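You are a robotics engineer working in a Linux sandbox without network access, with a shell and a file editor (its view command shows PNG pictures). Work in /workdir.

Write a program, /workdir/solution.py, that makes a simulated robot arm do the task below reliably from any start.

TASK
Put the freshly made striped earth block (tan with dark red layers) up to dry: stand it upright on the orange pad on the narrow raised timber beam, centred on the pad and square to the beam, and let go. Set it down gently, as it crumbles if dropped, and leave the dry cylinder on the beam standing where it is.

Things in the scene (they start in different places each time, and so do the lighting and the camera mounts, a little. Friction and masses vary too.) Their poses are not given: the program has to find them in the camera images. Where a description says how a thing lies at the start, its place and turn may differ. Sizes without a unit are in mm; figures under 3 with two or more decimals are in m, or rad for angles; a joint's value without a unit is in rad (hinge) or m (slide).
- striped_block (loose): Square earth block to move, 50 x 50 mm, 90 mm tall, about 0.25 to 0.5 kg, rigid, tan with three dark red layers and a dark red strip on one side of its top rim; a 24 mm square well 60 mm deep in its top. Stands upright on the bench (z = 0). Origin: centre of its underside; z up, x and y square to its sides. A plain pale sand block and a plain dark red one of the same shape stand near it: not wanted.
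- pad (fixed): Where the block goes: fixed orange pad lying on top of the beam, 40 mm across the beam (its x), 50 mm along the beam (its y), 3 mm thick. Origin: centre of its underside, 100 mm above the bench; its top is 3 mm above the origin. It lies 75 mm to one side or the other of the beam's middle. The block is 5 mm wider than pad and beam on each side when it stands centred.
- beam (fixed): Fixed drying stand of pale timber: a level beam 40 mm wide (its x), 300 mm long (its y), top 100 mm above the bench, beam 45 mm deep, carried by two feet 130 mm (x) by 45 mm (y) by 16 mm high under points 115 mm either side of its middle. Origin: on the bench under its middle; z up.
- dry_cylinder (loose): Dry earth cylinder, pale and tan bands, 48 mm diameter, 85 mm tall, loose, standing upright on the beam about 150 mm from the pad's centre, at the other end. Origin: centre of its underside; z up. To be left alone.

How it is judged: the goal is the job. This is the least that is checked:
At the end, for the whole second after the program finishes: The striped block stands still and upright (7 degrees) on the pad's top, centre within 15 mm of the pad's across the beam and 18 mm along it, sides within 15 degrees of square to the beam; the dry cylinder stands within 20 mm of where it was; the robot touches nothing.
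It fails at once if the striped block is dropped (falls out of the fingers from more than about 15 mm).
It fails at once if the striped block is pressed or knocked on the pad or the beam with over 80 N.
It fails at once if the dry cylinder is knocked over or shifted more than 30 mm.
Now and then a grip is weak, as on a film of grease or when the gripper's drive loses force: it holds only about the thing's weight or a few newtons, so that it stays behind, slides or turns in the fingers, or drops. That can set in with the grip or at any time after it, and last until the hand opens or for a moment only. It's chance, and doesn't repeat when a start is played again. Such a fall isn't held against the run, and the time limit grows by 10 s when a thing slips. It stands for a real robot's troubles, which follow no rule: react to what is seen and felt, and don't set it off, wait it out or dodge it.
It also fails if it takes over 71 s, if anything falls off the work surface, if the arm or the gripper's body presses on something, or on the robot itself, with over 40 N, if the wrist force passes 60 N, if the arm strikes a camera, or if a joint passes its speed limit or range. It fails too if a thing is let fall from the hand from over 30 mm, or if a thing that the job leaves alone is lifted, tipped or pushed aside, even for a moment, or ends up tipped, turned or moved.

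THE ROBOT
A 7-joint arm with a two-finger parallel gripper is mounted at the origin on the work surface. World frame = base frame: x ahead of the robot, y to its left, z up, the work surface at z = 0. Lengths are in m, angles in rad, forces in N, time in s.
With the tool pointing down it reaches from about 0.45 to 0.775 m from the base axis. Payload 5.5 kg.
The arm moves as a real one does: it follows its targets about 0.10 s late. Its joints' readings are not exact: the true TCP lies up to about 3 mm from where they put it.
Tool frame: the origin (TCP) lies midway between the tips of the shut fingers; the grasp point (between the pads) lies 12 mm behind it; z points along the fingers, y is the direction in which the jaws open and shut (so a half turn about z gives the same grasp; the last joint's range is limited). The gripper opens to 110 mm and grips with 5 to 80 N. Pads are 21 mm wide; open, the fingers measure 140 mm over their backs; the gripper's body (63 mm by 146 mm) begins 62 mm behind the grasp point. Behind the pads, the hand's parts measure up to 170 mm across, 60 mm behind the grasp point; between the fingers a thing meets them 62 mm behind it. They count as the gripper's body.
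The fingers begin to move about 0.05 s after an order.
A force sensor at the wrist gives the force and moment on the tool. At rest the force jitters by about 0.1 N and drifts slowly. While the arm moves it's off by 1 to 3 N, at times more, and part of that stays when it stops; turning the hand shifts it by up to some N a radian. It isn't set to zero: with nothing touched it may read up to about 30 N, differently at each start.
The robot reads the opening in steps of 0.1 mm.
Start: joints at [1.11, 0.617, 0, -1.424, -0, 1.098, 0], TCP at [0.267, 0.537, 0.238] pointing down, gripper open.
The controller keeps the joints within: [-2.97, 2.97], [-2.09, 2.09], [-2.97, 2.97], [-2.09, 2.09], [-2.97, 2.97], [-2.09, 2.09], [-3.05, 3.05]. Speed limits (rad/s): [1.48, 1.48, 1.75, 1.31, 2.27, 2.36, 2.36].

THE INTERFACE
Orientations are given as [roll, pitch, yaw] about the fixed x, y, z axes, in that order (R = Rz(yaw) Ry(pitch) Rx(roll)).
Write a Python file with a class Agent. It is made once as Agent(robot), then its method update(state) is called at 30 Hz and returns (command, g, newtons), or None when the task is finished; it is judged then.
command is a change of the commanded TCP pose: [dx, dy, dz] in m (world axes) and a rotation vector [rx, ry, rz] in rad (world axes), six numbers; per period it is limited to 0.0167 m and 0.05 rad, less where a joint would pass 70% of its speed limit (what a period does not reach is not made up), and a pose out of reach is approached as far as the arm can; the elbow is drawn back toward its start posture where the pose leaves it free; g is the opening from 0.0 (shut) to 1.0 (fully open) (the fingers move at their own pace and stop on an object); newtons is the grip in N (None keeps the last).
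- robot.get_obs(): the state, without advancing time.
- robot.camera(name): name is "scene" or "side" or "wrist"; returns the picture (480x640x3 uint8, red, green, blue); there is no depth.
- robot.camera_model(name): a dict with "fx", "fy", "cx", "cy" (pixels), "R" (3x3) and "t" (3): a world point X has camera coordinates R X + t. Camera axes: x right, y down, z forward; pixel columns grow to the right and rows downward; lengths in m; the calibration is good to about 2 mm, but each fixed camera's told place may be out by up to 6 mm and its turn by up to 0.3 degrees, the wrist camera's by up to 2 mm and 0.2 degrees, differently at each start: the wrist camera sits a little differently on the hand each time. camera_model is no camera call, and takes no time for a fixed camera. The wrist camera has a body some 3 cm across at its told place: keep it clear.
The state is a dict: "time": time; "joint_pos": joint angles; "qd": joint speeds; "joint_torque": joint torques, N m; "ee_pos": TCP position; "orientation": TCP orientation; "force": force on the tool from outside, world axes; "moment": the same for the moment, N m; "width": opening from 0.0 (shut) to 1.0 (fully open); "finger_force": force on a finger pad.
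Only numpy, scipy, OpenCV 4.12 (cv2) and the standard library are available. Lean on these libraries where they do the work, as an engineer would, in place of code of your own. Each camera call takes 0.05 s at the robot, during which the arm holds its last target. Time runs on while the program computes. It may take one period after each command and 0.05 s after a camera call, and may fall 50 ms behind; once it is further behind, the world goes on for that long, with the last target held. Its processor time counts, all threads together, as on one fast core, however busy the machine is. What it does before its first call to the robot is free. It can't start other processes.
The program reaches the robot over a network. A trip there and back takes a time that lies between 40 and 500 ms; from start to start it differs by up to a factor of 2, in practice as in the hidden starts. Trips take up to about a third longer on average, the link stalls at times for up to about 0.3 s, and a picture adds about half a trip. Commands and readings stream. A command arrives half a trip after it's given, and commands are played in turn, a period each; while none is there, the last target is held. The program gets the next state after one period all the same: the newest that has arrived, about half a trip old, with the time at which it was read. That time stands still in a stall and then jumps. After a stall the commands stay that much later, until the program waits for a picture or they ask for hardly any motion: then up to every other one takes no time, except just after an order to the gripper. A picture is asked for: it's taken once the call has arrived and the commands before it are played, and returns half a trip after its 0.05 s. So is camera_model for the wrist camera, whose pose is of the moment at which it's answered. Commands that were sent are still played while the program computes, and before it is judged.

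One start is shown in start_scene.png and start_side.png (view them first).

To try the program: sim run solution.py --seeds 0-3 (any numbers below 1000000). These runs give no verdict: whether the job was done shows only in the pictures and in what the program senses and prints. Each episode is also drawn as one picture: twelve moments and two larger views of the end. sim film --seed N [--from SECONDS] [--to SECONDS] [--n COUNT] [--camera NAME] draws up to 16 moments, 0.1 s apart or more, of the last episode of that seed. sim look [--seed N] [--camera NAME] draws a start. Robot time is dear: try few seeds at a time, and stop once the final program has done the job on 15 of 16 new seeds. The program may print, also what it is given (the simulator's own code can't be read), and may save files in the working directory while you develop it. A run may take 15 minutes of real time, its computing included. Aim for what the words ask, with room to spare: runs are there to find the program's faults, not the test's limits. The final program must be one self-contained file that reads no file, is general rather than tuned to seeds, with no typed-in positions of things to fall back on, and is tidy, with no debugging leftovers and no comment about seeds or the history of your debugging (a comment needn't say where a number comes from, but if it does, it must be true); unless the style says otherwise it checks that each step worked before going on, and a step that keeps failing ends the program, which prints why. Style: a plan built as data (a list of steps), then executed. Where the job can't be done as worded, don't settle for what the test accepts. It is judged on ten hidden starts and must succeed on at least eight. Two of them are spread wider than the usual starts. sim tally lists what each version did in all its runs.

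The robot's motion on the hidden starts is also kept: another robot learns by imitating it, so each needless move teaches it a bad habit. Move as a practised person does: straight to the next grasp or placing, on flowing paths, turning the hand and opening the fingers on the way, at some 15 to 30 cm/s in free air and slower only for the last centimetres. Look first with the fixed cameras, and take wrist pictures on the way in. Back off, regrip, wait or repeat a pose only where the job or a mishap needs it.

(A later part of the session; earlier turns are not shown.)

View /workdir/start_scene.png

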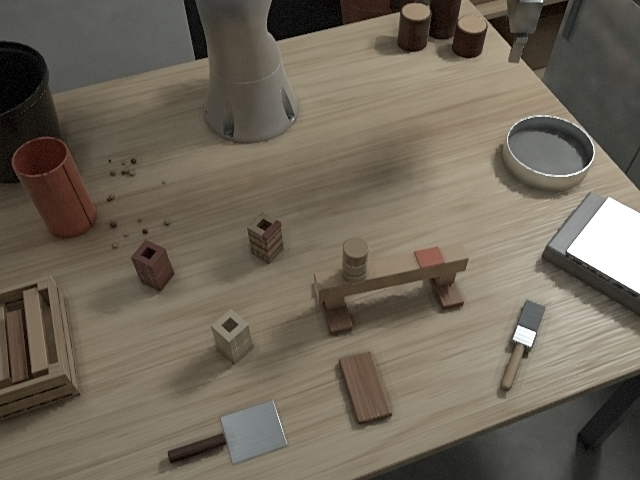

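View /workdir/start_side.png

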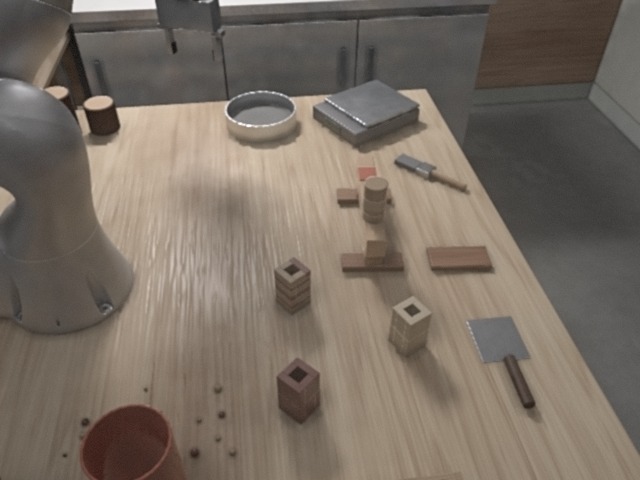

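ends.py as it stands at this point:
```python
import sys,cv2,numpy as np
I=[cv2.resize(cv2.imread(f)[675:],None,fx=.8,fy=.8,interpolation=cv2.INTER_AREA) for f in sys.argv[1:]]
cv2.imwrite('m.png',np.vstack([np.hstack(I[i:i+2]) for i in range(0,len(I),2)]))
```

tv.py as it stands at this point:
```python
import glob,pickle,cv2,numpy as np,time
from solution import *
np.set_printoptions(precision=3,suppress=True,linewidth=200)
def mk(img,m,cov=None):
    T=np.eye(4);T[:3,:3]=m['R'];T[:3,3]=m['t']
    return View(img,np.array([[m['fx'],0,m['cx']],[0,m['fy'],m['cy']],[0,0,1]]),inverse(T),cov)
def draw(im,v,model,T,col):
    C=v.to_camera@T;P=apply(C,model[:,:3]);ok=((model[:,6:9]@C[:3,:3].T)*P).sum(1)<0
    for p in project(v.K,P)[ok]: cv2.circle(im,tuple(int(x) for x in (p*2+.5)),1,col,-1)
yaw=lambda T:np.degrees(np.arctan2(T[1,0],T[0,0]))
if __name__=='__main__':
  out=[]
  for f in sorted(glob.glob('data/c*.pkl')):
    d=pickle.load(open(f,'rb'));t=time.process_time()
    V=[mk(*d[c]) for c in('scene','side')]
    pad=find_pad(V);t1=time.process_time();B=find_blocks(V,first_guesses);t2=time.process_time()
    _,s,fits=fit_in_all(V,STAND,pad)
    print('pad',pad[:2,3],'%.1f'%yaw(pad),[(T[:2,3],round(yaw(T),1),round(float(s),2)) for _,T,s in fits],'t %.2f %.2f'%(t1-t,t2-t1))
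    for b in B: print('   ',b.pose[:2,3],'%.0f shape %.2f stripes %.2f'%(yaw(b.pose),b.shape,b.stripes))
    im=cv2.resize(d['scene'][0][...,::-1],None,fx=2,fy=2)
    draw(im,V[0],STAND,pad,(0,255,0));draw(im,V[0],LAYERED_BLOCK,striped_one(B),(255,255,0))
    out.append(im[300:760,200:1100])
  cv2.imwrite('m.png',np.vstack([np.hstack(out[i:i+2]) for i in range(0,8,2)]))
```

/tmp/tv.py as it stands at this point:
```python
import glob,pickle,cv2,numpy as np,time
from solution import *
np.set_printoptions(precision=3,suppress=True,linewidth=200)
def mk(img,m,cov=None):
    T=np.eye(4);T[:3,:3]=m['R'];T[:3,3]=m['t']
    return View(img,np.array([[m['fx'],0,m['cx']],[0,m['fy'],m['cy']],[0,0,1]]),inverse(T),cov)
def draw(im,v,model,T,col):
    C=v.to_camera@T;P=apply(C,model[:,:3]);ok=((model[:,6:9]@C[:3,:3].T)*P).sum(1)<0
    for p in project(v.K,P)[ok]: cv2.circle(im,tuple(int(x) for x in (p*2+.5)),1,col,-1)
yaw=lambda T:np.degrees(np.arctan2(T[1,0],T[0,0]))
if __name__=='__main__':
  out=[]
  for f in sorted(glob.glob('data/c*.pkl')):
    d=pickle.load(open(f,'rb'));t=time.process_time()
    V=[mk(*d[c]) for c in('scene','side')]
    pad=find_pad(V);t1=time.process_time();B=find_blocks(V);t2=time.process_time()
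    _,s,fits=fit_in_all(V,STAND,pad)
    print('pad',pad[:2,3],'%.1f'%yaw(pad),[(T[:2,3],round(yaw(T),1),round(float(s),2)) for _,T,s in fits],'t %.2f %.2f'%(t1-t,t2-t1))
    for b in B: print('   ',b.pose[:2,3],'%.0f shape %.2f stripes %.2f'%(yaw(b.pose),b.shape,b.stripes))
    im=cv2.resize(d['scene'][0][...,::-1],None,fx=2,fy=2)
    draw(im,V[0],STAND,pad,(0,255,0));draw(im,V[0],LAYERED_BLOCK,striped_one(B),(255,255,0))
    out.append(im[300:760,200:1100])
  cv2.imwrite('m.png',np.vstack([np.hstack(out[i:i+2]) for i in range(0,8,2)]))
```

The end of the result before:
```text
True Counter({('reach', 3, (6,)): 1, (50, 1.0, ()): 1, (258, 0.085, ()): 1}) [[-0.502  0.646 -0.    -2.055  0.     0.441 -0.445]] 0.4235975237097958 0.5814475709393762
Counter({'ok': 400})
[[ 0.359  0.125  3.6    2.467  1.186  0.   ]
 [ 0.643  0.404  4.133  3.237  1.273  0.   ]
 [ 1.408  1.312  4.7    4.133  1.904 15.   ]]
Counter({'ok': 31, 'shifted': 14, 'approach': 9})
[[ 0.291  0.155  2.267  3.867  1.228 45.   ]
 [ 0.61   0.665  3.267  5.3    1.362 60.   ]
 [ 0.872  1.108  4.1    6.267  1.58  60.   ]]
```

```bash
cd /workdir; sim run solution.py --seeds 202 | grep -v picture; sim run solution.py --seeds 300-307 | grep -v "picture\|printed"
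```

```text
seed 202: ran (25.73 s, 1.88 s of it while the program computed)
  peaks (forces smoothed over 0.04 s; joint_speed as a share of its limit): {'wrist_N': 11.54, 'joint_speed': 0.48}
  printed:
    8.6 s, carry: the block has slipped out of the fingers
    Seen 0.1 mm across, 0.5 mm along and 0.7 degrees off the pad.
    The block stands on the pad.
1 run
seed 300: ran (17.68 s, 0.67 s of it while the program computed)
  peaks (forces smoothed over 0.04 s; joint_speed as a share of its limit): {'wrist_N': 22.76, 'joint_speed': 0.46}
    Seen 0.6 mm across, -0.4 mm along and -0.4 degrees off the pad.
    The block stands on the pad.
seed 301: ran (18.93 s, 0.48 s of it while the program computed)
  peaks (forces smoothed over 0.04 s; joint_speed as a share of its limit): {'wrist_N': 18.46, 'joint_speed': 0.49}
    Seen -1.1 mm across, -0.1 mm along and -0.4 degrees off the pad.
    The block stands on the pad.
seed 302: ran (15.39 s, 0.68 s of it while the program computed)
  peaks (forces smoothed over 0.04 s; joint_speed as a share of its limit): {'wrist_N': 21.25, 'joint_speed': 0.44}
    Seen 0.5 mm across, -0.0 mm along and 0.4 degrees off the pad.
    The block stands on the pad.
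seed 303: ran (17.38 s, 0.67 s of it while the program computed)
  peaks (forces smoothed over 0.04 s; joint_speed as a share of its limit): {'wrist_N': 15.02, 'joint_speed': 0.49}
    Seen 1.2 mm across, 0.3 mm along and 0.0 degrees off the pad.
    The block stands on the pad.
seed 304: ran (28.46 s, 2.02 s of it while the program computed)
  peaks (forces smoothed over 0.04 s; joint_speed as a share of its limit): {'wrist_N': 8.72, 'joint_speed': 0.49}
    9.6 s, carry: the block has slipped out of the fingers
    Seen -0.6 mm across, -0.7 mm along and 0.4 degrees off the pad.
    The block stands on the pad.
seed 305: ran (24.62 s, 2.45 s of it while the program computed)
  peaks (forces smoothed over 0.04 s; joint_speed as a share of its limit): {'wrist_N': 13.92, 'joint_speed': 0.46}
    8.2 s, carry: the block has slipped out of the fingers
    Seen 0.5 mm across, -0.0 mm along and -0.4 degrees off the pad.
    The block stands on the pad.
seed 306: ran (18.03 s, 1.89 s of it while the program computed)
  peaks (forces smoothed over 0.04 s; joint_speed as a share of its limit): {'wrist_N': 25.17, 'joint_speed': 0.5}
    Seen -0.7 mm across, 1.0 mm along and 0.4 degrees off the pad.
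    The block stands on the pad.
seed 307: ran (26.04 s, 2.32 s of it while the program computed)
  peaks (forces smoothed over 0.04 s; joint_speed as a share of its limit): {'wrist_N': 22.68, 'joint_speed': 0.39}
    8.7 s, carry: the block has slipped out of the fingers
    Seen -0.4 mm across, -0.1 mm along and 0.0 degrees off the pad.
    The block stands on the pad.
8 run
```

```bash
cd /workdir; sim film --seed 304 --from 8.3 --to 9.8 --n 8 --camera wrist; sim film --seed 305 --from 7.0 --to 8.4 --n 8 --camera wrist; sim film --seed 307 --from 7.5 --to 8.9 --n 8 --camera wrist; python -c "
import cv2,glob,numpy as np
cv2.imwrite('m.png',np.vstack([cv2.imread(glob.glob(f'pics/part_*_{s}.png')[0]) for s in (304,305,307)]))"
```

View /workdir/m.png

```text
picture: /workdir/pics/part_1_304.png
picture: /workdir/pics/part_2_305.png
picture: /workdir/pics/part_3_307.png
```

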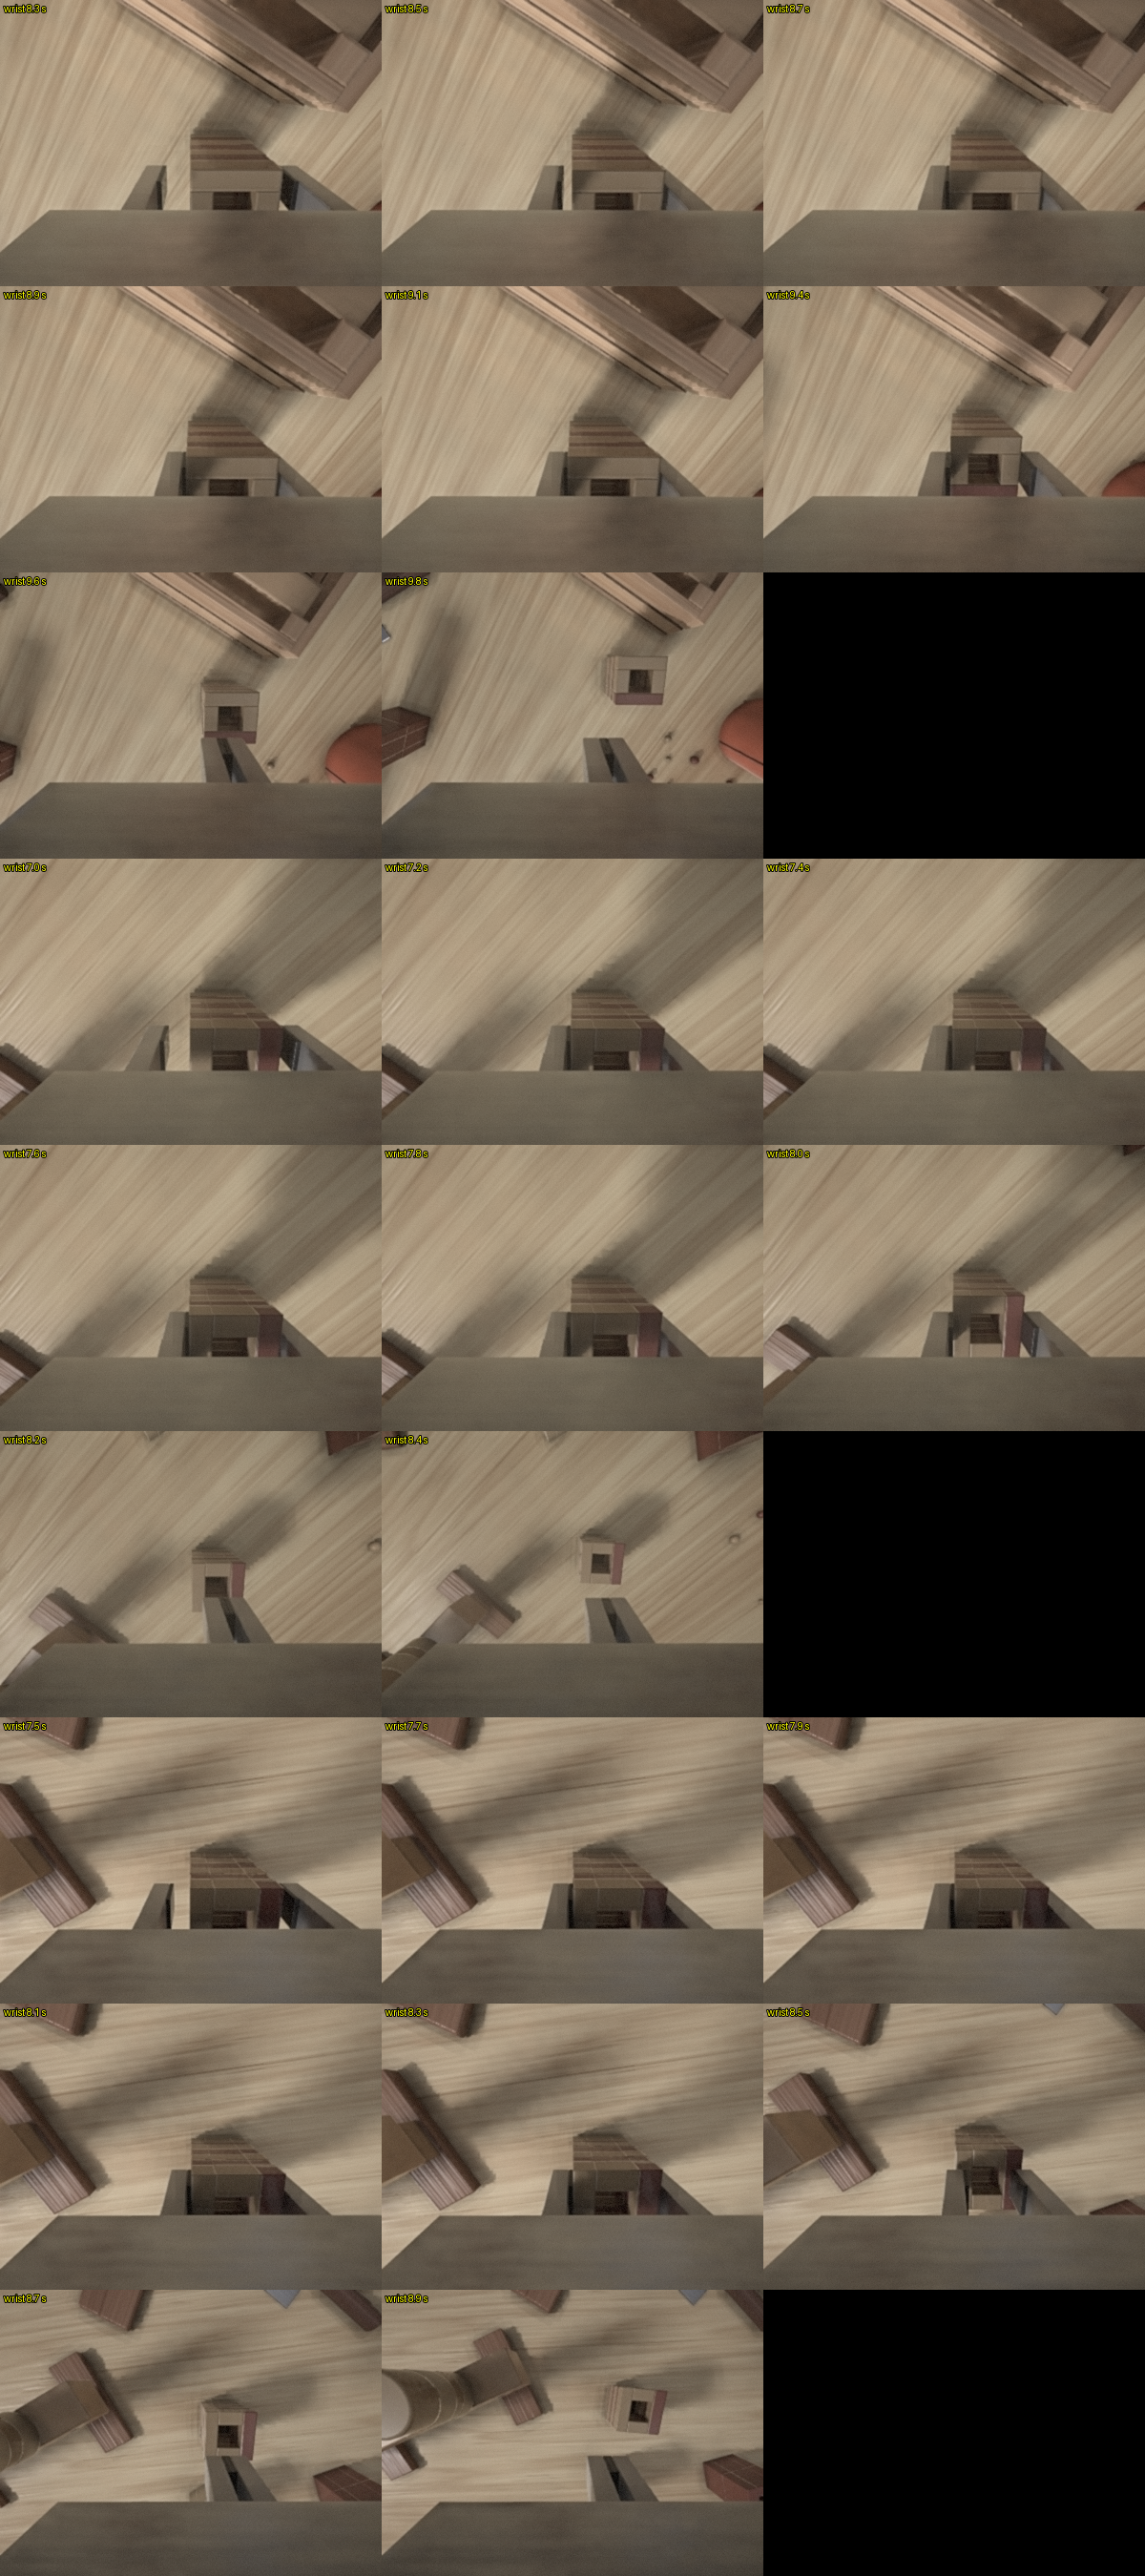

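```bash
cd /workdir; sim run solution.py --seeds 308-315 | grep -v "picture\|printed"; python ends.py $(for s in $(seq 300 315); do ls pics/film_*_$s.png; done); python -c "
import cv2;i=cv2.imread('m.png');cv2.imwrite('m.png',i[:1440]);cv2.imwrite('m2.png',i[1440:])"; sim tally | tail -8
```

View /workdir/m.png

View /workdir/m2.png

```text
seed 308: ran (19.67 s, 0.73 s of it while the program computed)
  peaks (forces smoothed over 0.04 s; joint_speed as a share of its limit): {'wrist_N': 21.26, 'joint_speed': 0.38}
    11.1 s: the block has shifted in the fingers
    Seen 0.5 mm across, -0.0 mm along and 1.1 degrees off the pad.
    The block stands on the pad.
seed 309: ran (15.72 s, 0.42 s of it while the program computed)
  peaks (forces smoothed over 0.04 s; joint_speed as a share of its limit): {'wrist_N': 12.34, 'joint_speed': 0.37}
    Seen -1.0 mm across, -0.1 mm along and 0.4 degrees off the pad.
    The block stands on the pad.
seed 310: ran (17.59 s, 0.55 s of it while the program computed)
  peaks (forces smoothed over 0.04 s; joint_speed as a share of its limit): {'wrist_N': 10.8, 'joint_speed': 0.48}
    Seen 0.8 mm across, 0.1 mm along and 0.4 degrees off the pad.
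    The block stands on the pad.
seed 311: ran (17.22 s, 0.51 s of it while the program computed)
  peaks (forces smoothed over 0.04 s; joint_speed as a share of its limit): {'wrist_N': 20.18, 'joint_speed': 0.45}
    Seen -0.5 mm across, 0.1 mm along and 0.0 degrees off the pad.
    The block stands on the pad.
seed 312: ran (28.05 s, 2.33 s of it while the program computed)
  peaks (forces smoothed over 0.04 s; joint_speed as a share of its limit): {'wrist_N': 9.3, 'joint_speed': 0.5}
    9.2 s, carry: the block has slipped out of the fingers
    Seen 0.7 mm across, 0.3 mm along and 0.0 degrees off the pad.
    The block stands on the pad.
seed 313: ran (15.3 s, 0.4 s of it while the program computed)
  peaks (forces smoothed over 0.04 s; joint_speed as a share of its limit): {'wrist_N': 8.5, 'joint_speed': 0.38}
    Seen -0.8 mm across, 0.2 mm along and 0.4 degrees off the pad.
    The block stands on the pad.
seed 314: ran (17.94 s, 0.54 s of it while the program computed)
  peaks (forces smoothed over 0.04 s; joint_speed as a share of its limit): {'wrist_N': 23.88, 'joint_speed': 0.46}
    11.6 s: the block has shifted in the fingers
    Seen -1.1 mm across, -1.4 mm along and -0.4 degrees off the pad.
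    The block stands on the pad.
seed 315: ran (14.18 s, 0.46 s of it while the program computed)
  peaks (forces smoothed over 0.04 s; joint_speed as a share of its limit): {'wrist_N': 18.46, 'joint_speed': 0.37}
    Seen -0.6 mm across, 0.7 mm along and -0.7 degrees off the pad.
    The block stands on the pad.
8 run
version 10, dev.py: 4 runs, on seeds 5-8; peak wrist force 24 N, highest fall 130 mm, largest shift of a thing to be left alone 0 mm
version 11, dev.py: 4 runs, on seeds 5-8; peak wrist force 22 N, highest fall 14 mm, largest shift of a thing to be left alone 0 mm
version 12, solution.py: 8 runs, on seeds 100-107; peak wrist force 26 N, highest fall 0 mm, largest shift of a thing to be left alone 0 mm
version 13, dev.py: 1 runs, on seeds 7; peak wrist force 21 N, highest fall 14 mm, largest shift of a thing to be left alone 0 mm
version 14, dev.py: 1 runs, on seeds 3; peak wrist force 20 N, highest fall 0 mm, largest shift of a thing to be left alone 0 mm
version 15, solution.py: 8 runs, on seeds 200-207; peak wrist force 17 N, highest fall 0 mm, largest shift of a thing to be left alone 0 mm
version 16, dev.py: 1 runs, on seeds 202; peak wrist force 2 N, highest fall 0 mm, largest shift of a thing to be left alone 0 mm
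version 17, solution.py as it stands: 17 runs, on seeds 202,300-315; peak wrist force 25 N, highest fall 0 mm, largest shift of a thing to be left alone 0 mm
```

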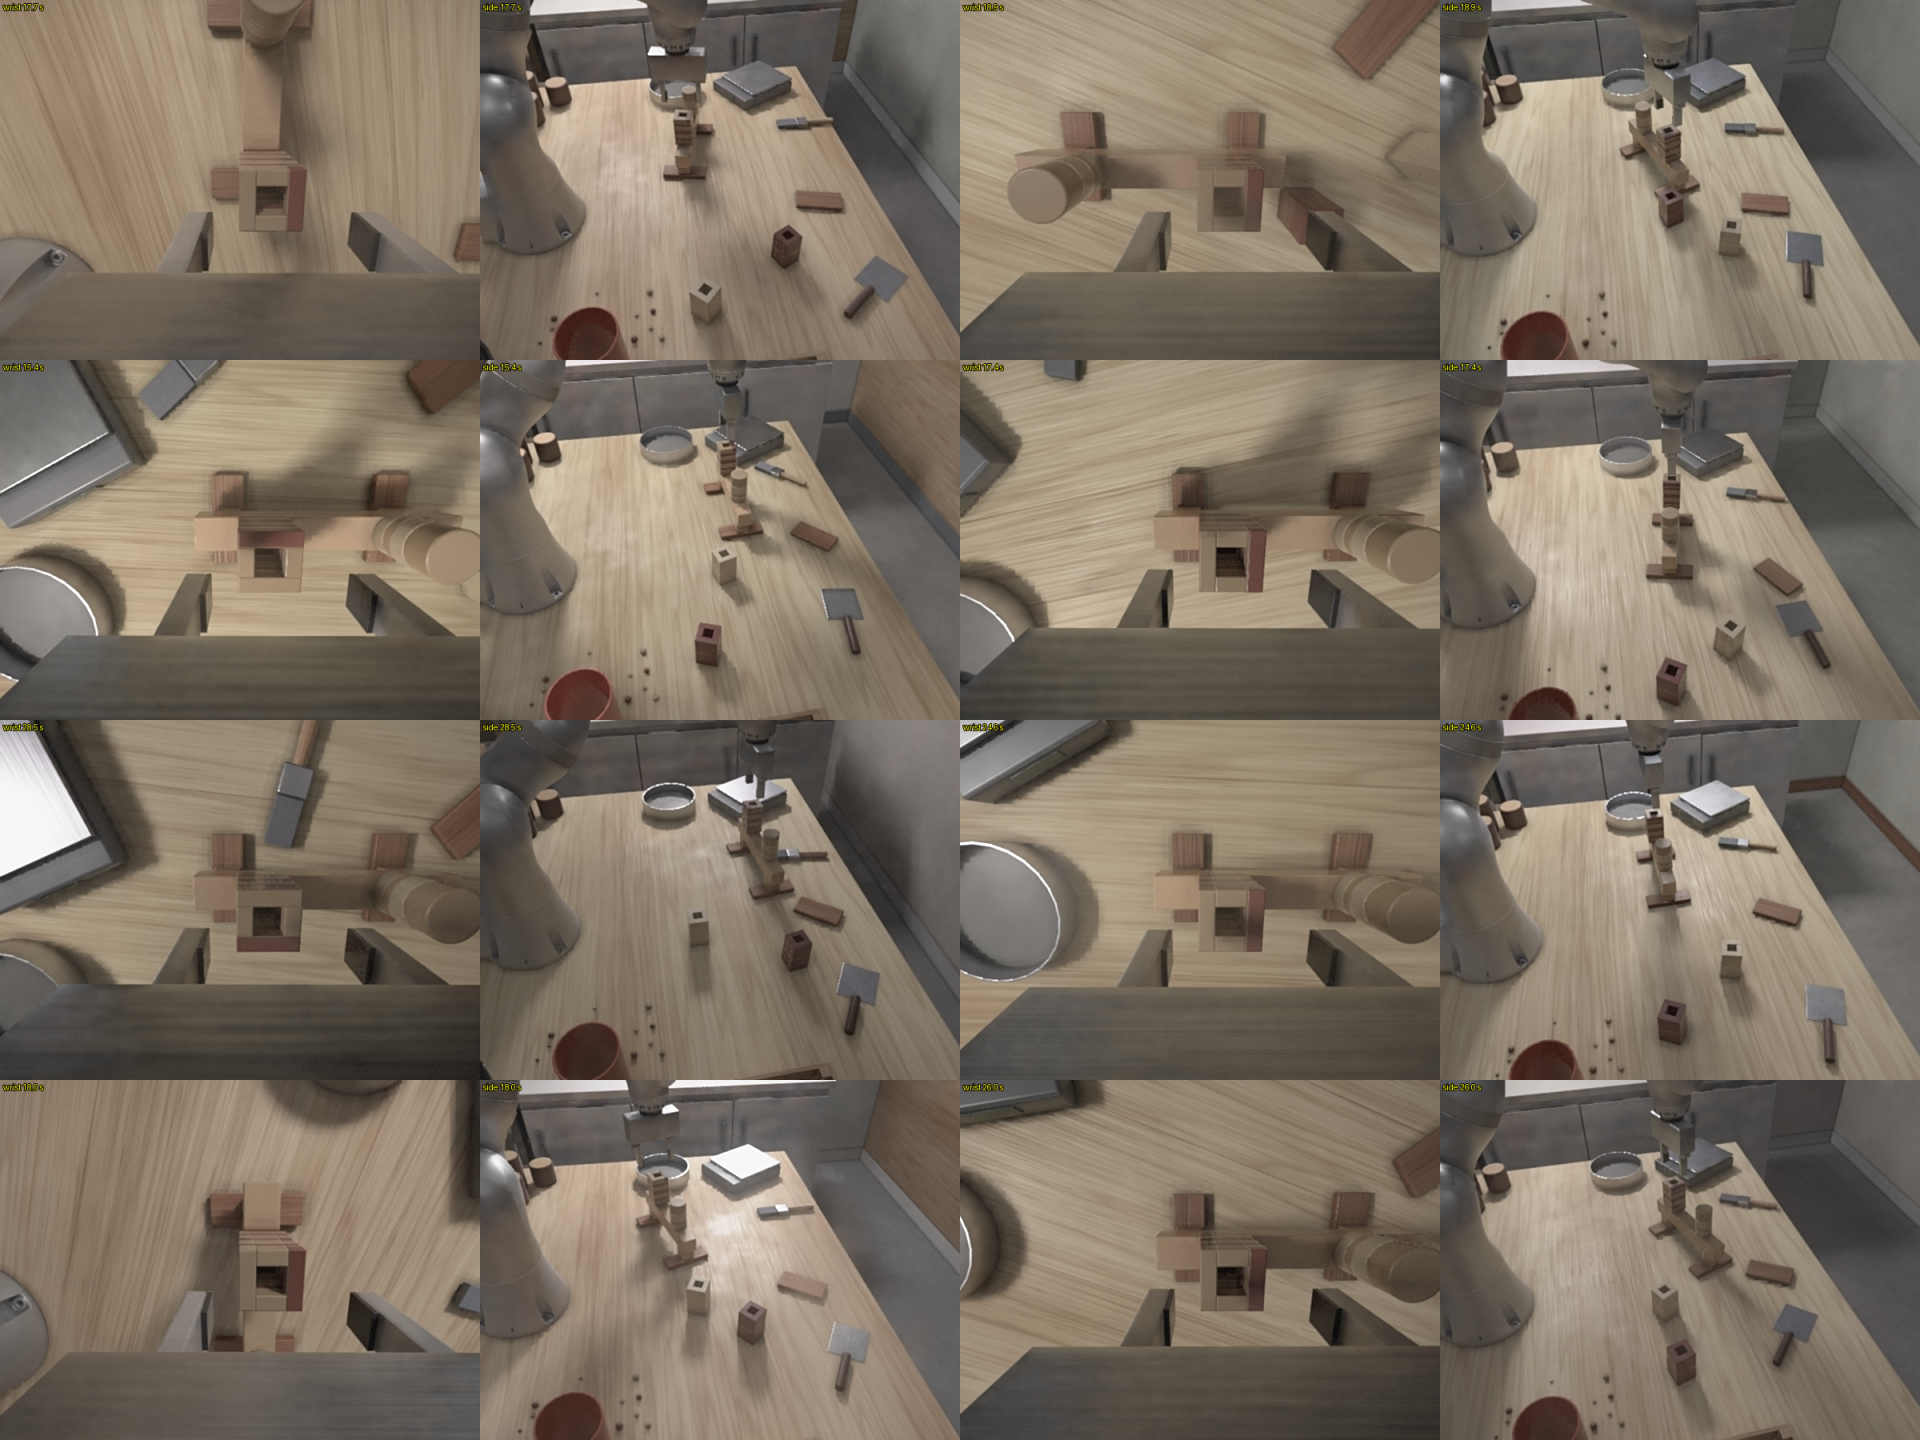

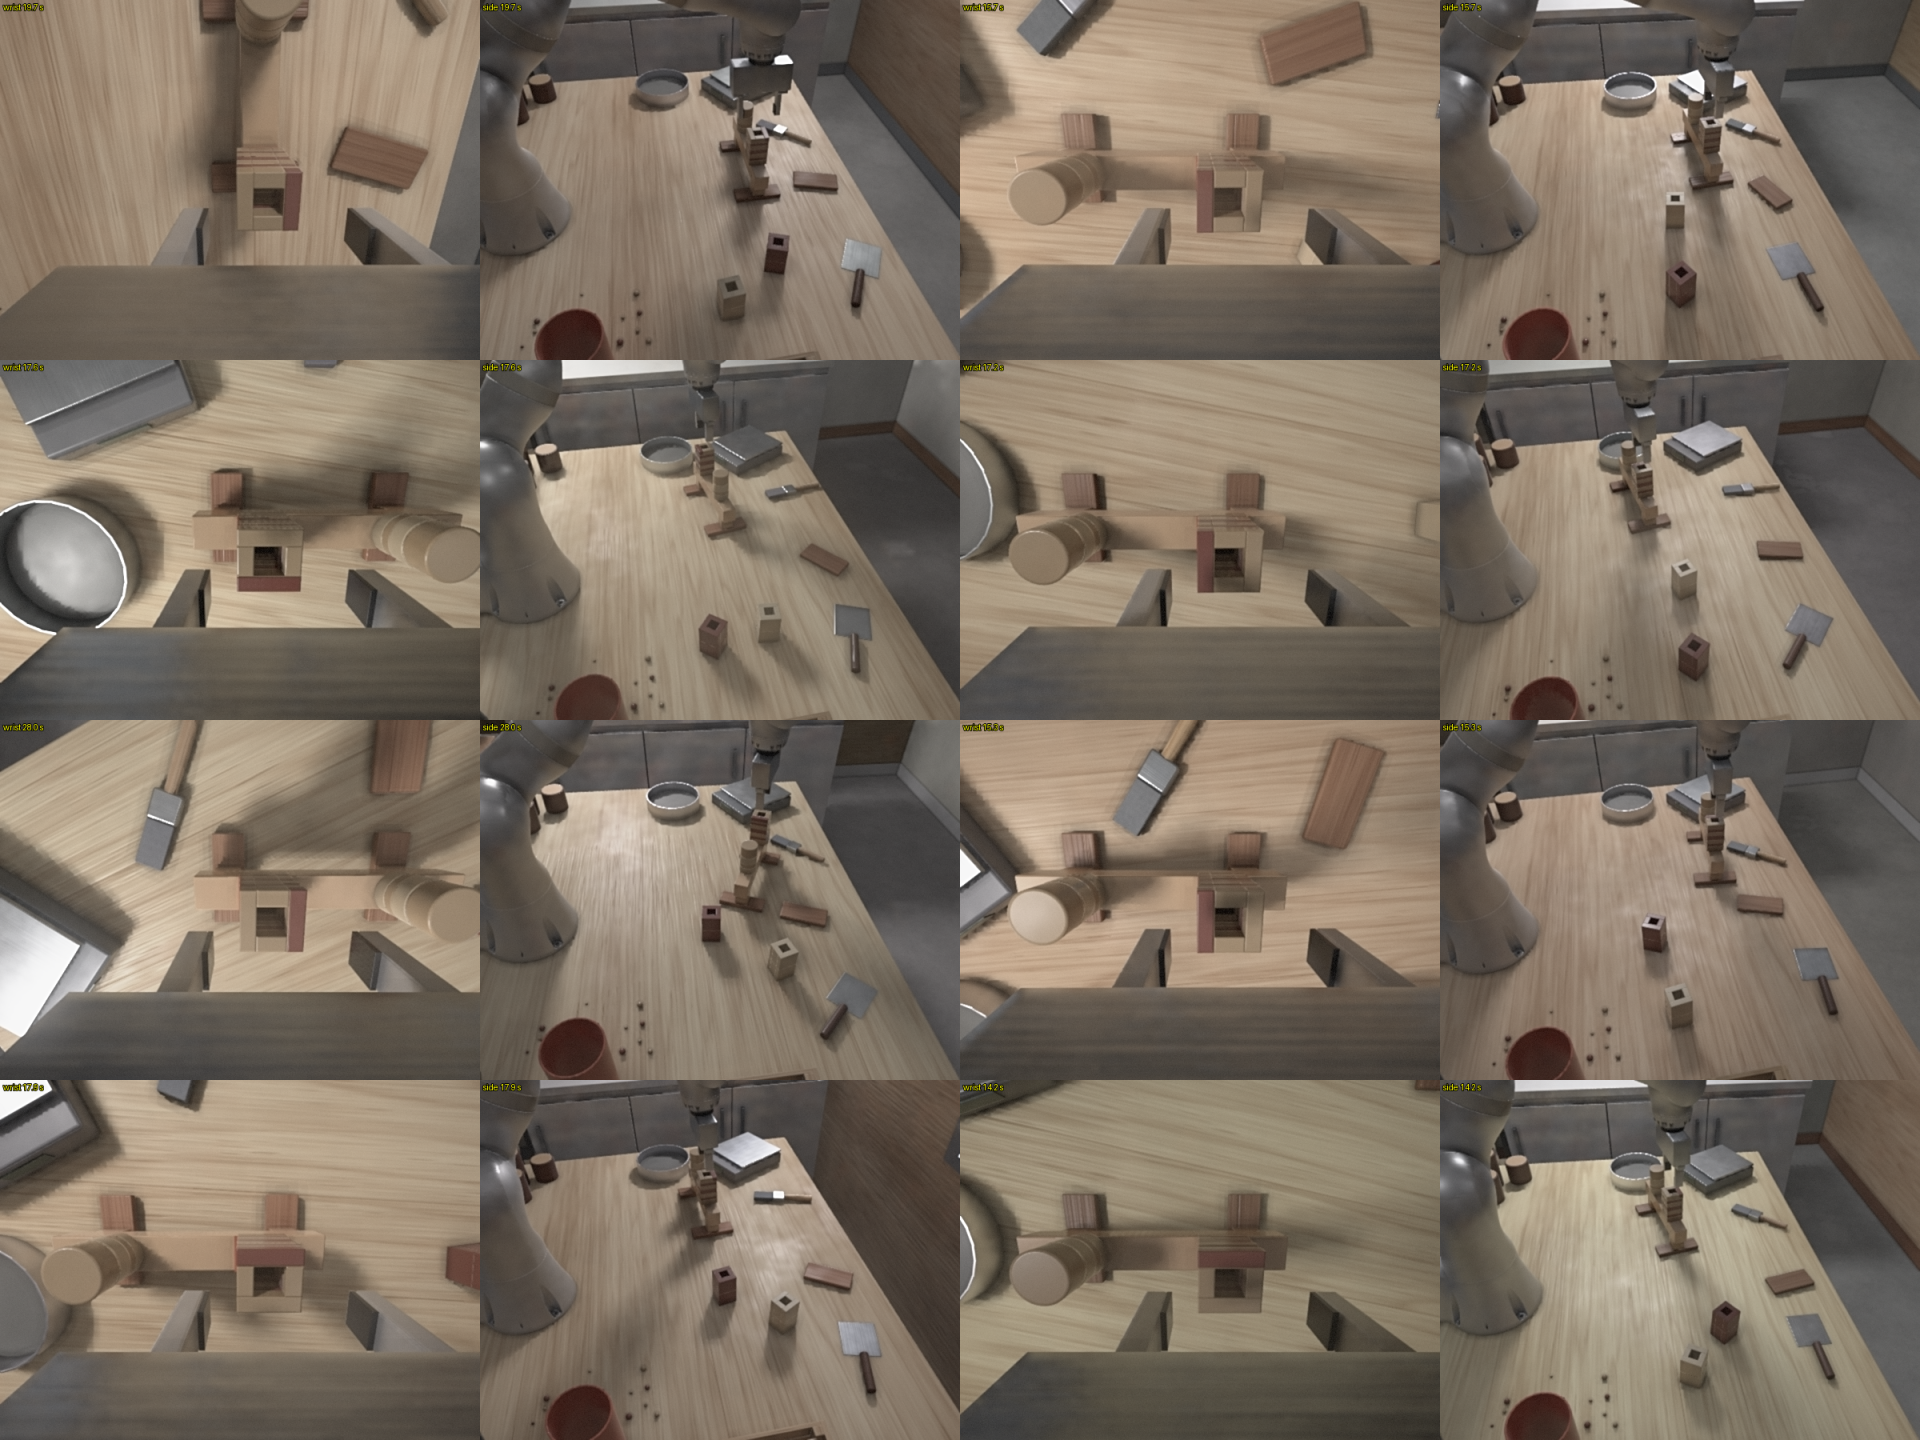

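```bash
cd /workdir; sim tally | head -10; python - <<'E'
from tv import *
L=pickle.load(open('data/r1142456896.pkl','rb'))['st']
for a,b in zip(L,L[1:]):
    if a[3]==0 and b[3]>0:
        i=[k for k,x in enumerate(L) if x is b][0];w=L[i:i+30]
        print(b[2],'%.1f'%b[0]['time'],'cmd',b[1][:3,3],'meas',w[12][0]['ee_pos'],'fz',[round(float(x[0]['force'][2]),1) for x in L[i-30:i+30:6]])
E
sim film --seed 308 --from 7.6 --to 11.2 --n 8 --camera wrist; sim film --seed 314 --from 7.6 --to 11.6 --n 8 --camera wrist; python -c "
import cv2,glob,numpy as np
cv2.imwrite('m.png',np.vstack([cv2.imread(glob.glob(f'pics/part_*_{s}.png')[0]) for s in (308,314)]))"
```

View /workdir/m.png

```text
versions 1-5: 15 runs
version 6, dev.py: 6 runs, on seeds 2-7; peak wrist force 26 N, highest fall 0 mm, largest shift of a thing to be left alone 0 mm
version 7, dev.py: 3 runs, on seeds 7-9; peak wrist force 3 N, highest fall 0 mm, largest shift of a thing to be left alone 0 mm
version 8, dev.py: 3 runs, on seeds 0-2; peak wrist force 25 N, highest fall 0 mm, largest shift of a thing to be left alone 0 mm
version 9, dev.py: 4 runs, on seeds 3-6; peak wrist force 8 N, highest fall 1 mm, largest shift of a thing to be left alone 0 mm
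version 10, dev.py: 4 runs, on seeds 5-8; peak wrist force 24 N, highest fall 130 mm, largest shift of a thing to be left alone 0 mm
version 11, dev.py: 4 runs, on seeds 5-8; peak wrist force 22 N, highest fall 14 mm, largest shift of a thing to be left alone 0 mm
version 12, solution.py: 8 runs, on seeds 100-107; peak wrist force 26 N, highest fall 0 mm, largest shift of a thing to be left alone 0 mm
version 13, dev.py: 1 runs, on seeds 7; peak wrist force 21 N, highest fall 14 mm, largest shift of a thing to be left alone 0 mm
version 14, dev.py: 1 runs, on seeds 3; peak wrist force 20 N, highest fall 0 mm, largest shift of a thing to be left alone 0 mm
survey 11.3 cmd [ 0.419 -0.075  0.025] meas [ 0.444 -0.073  0.033] fz [-4.0, -1.7, -1.6, -4.0, -5.4, -4.6, -5.1, -3.7, -3.6, 0.2]
lay down 27.1 cmd [ 0.481 -0.138  0.026] meas [ 0.481 -0.138  0.027] fz [-3.1, -3.1, -3.0, -3.1, -3.2, 12.9, 21.4, -0.0, 0.3, 0.4]
release 40.4 cmd [0.631 0.219 0.152] meas [0.631 0.219 0.152] fz [-3.8, -3.8, -1.7, -3.6, -4.1, 0.8, 1.2, -0.4, -0.4, -0.4]
picture: /workdir/pics/part_4_308.png
picture: /workdir/pics/part_5_314.png
```

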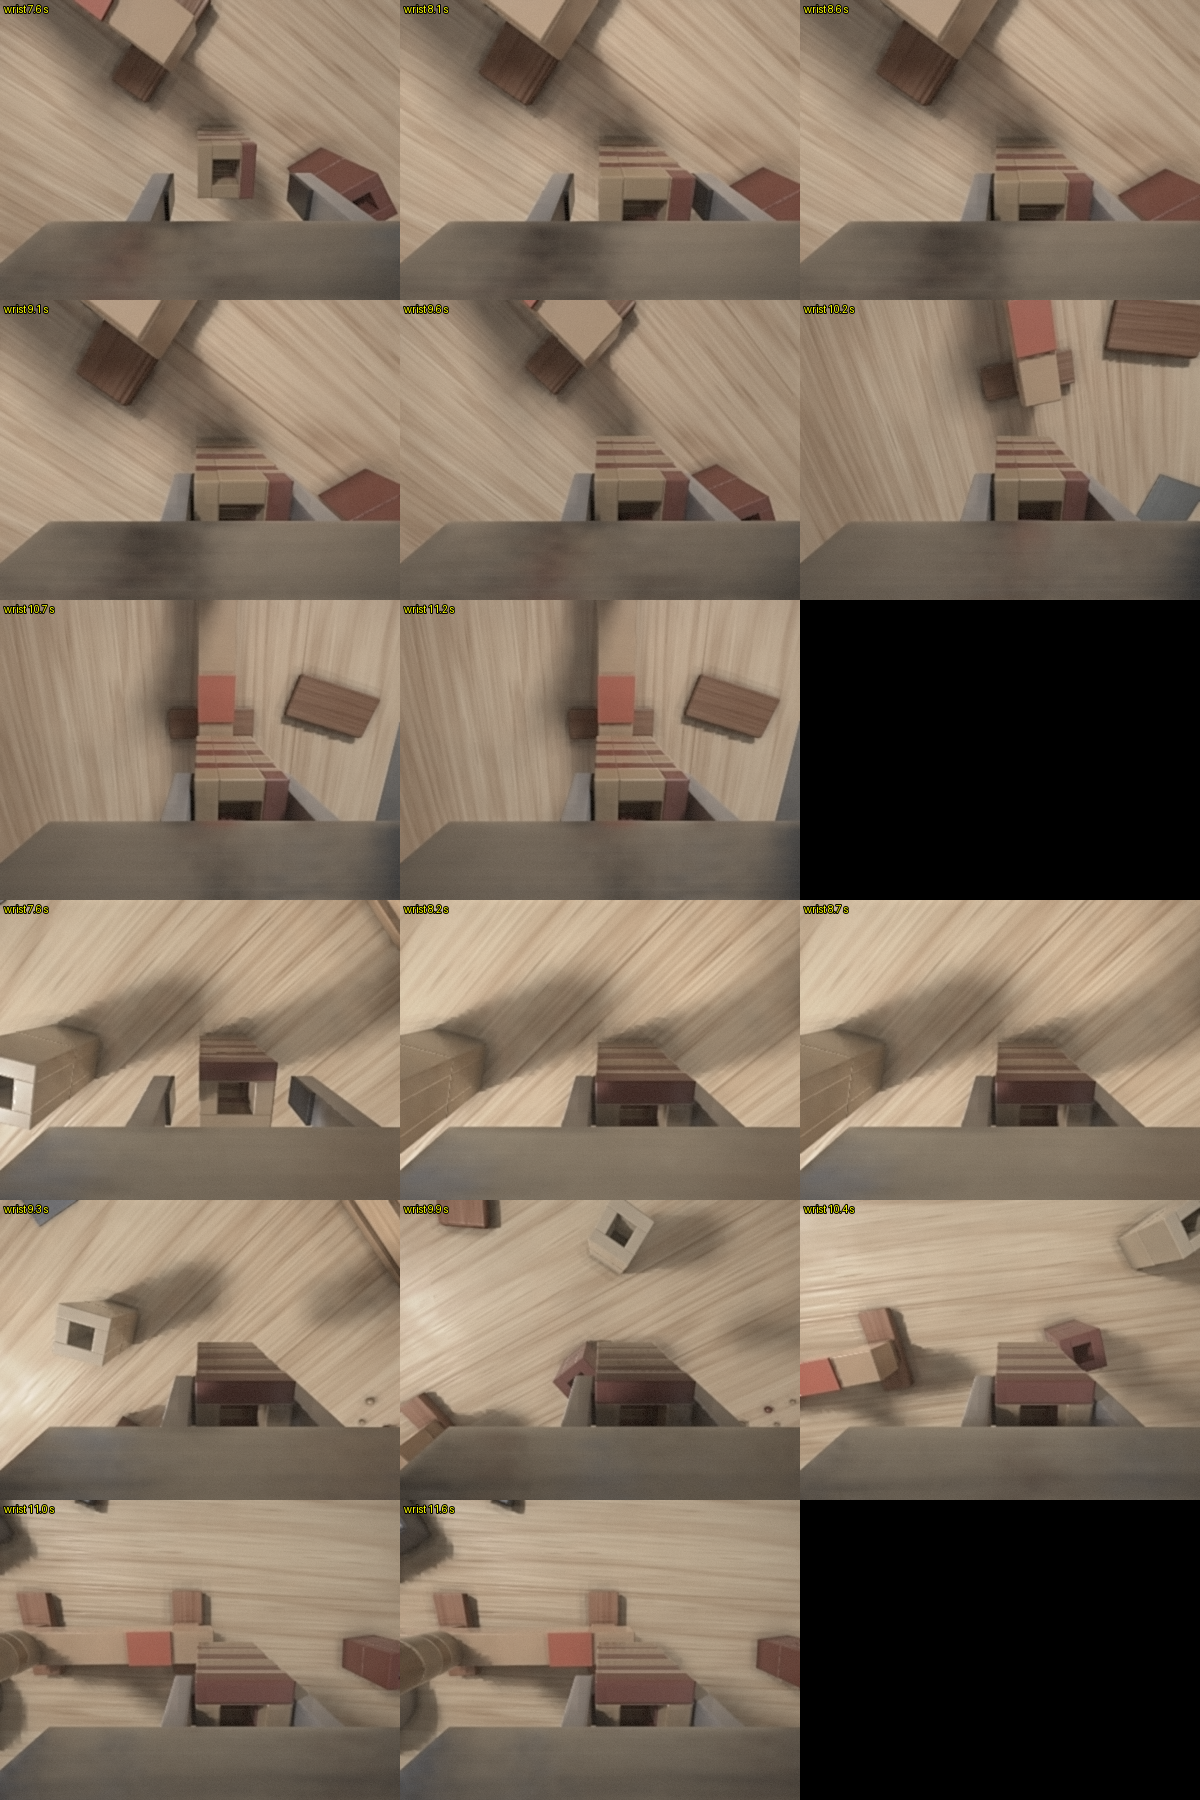

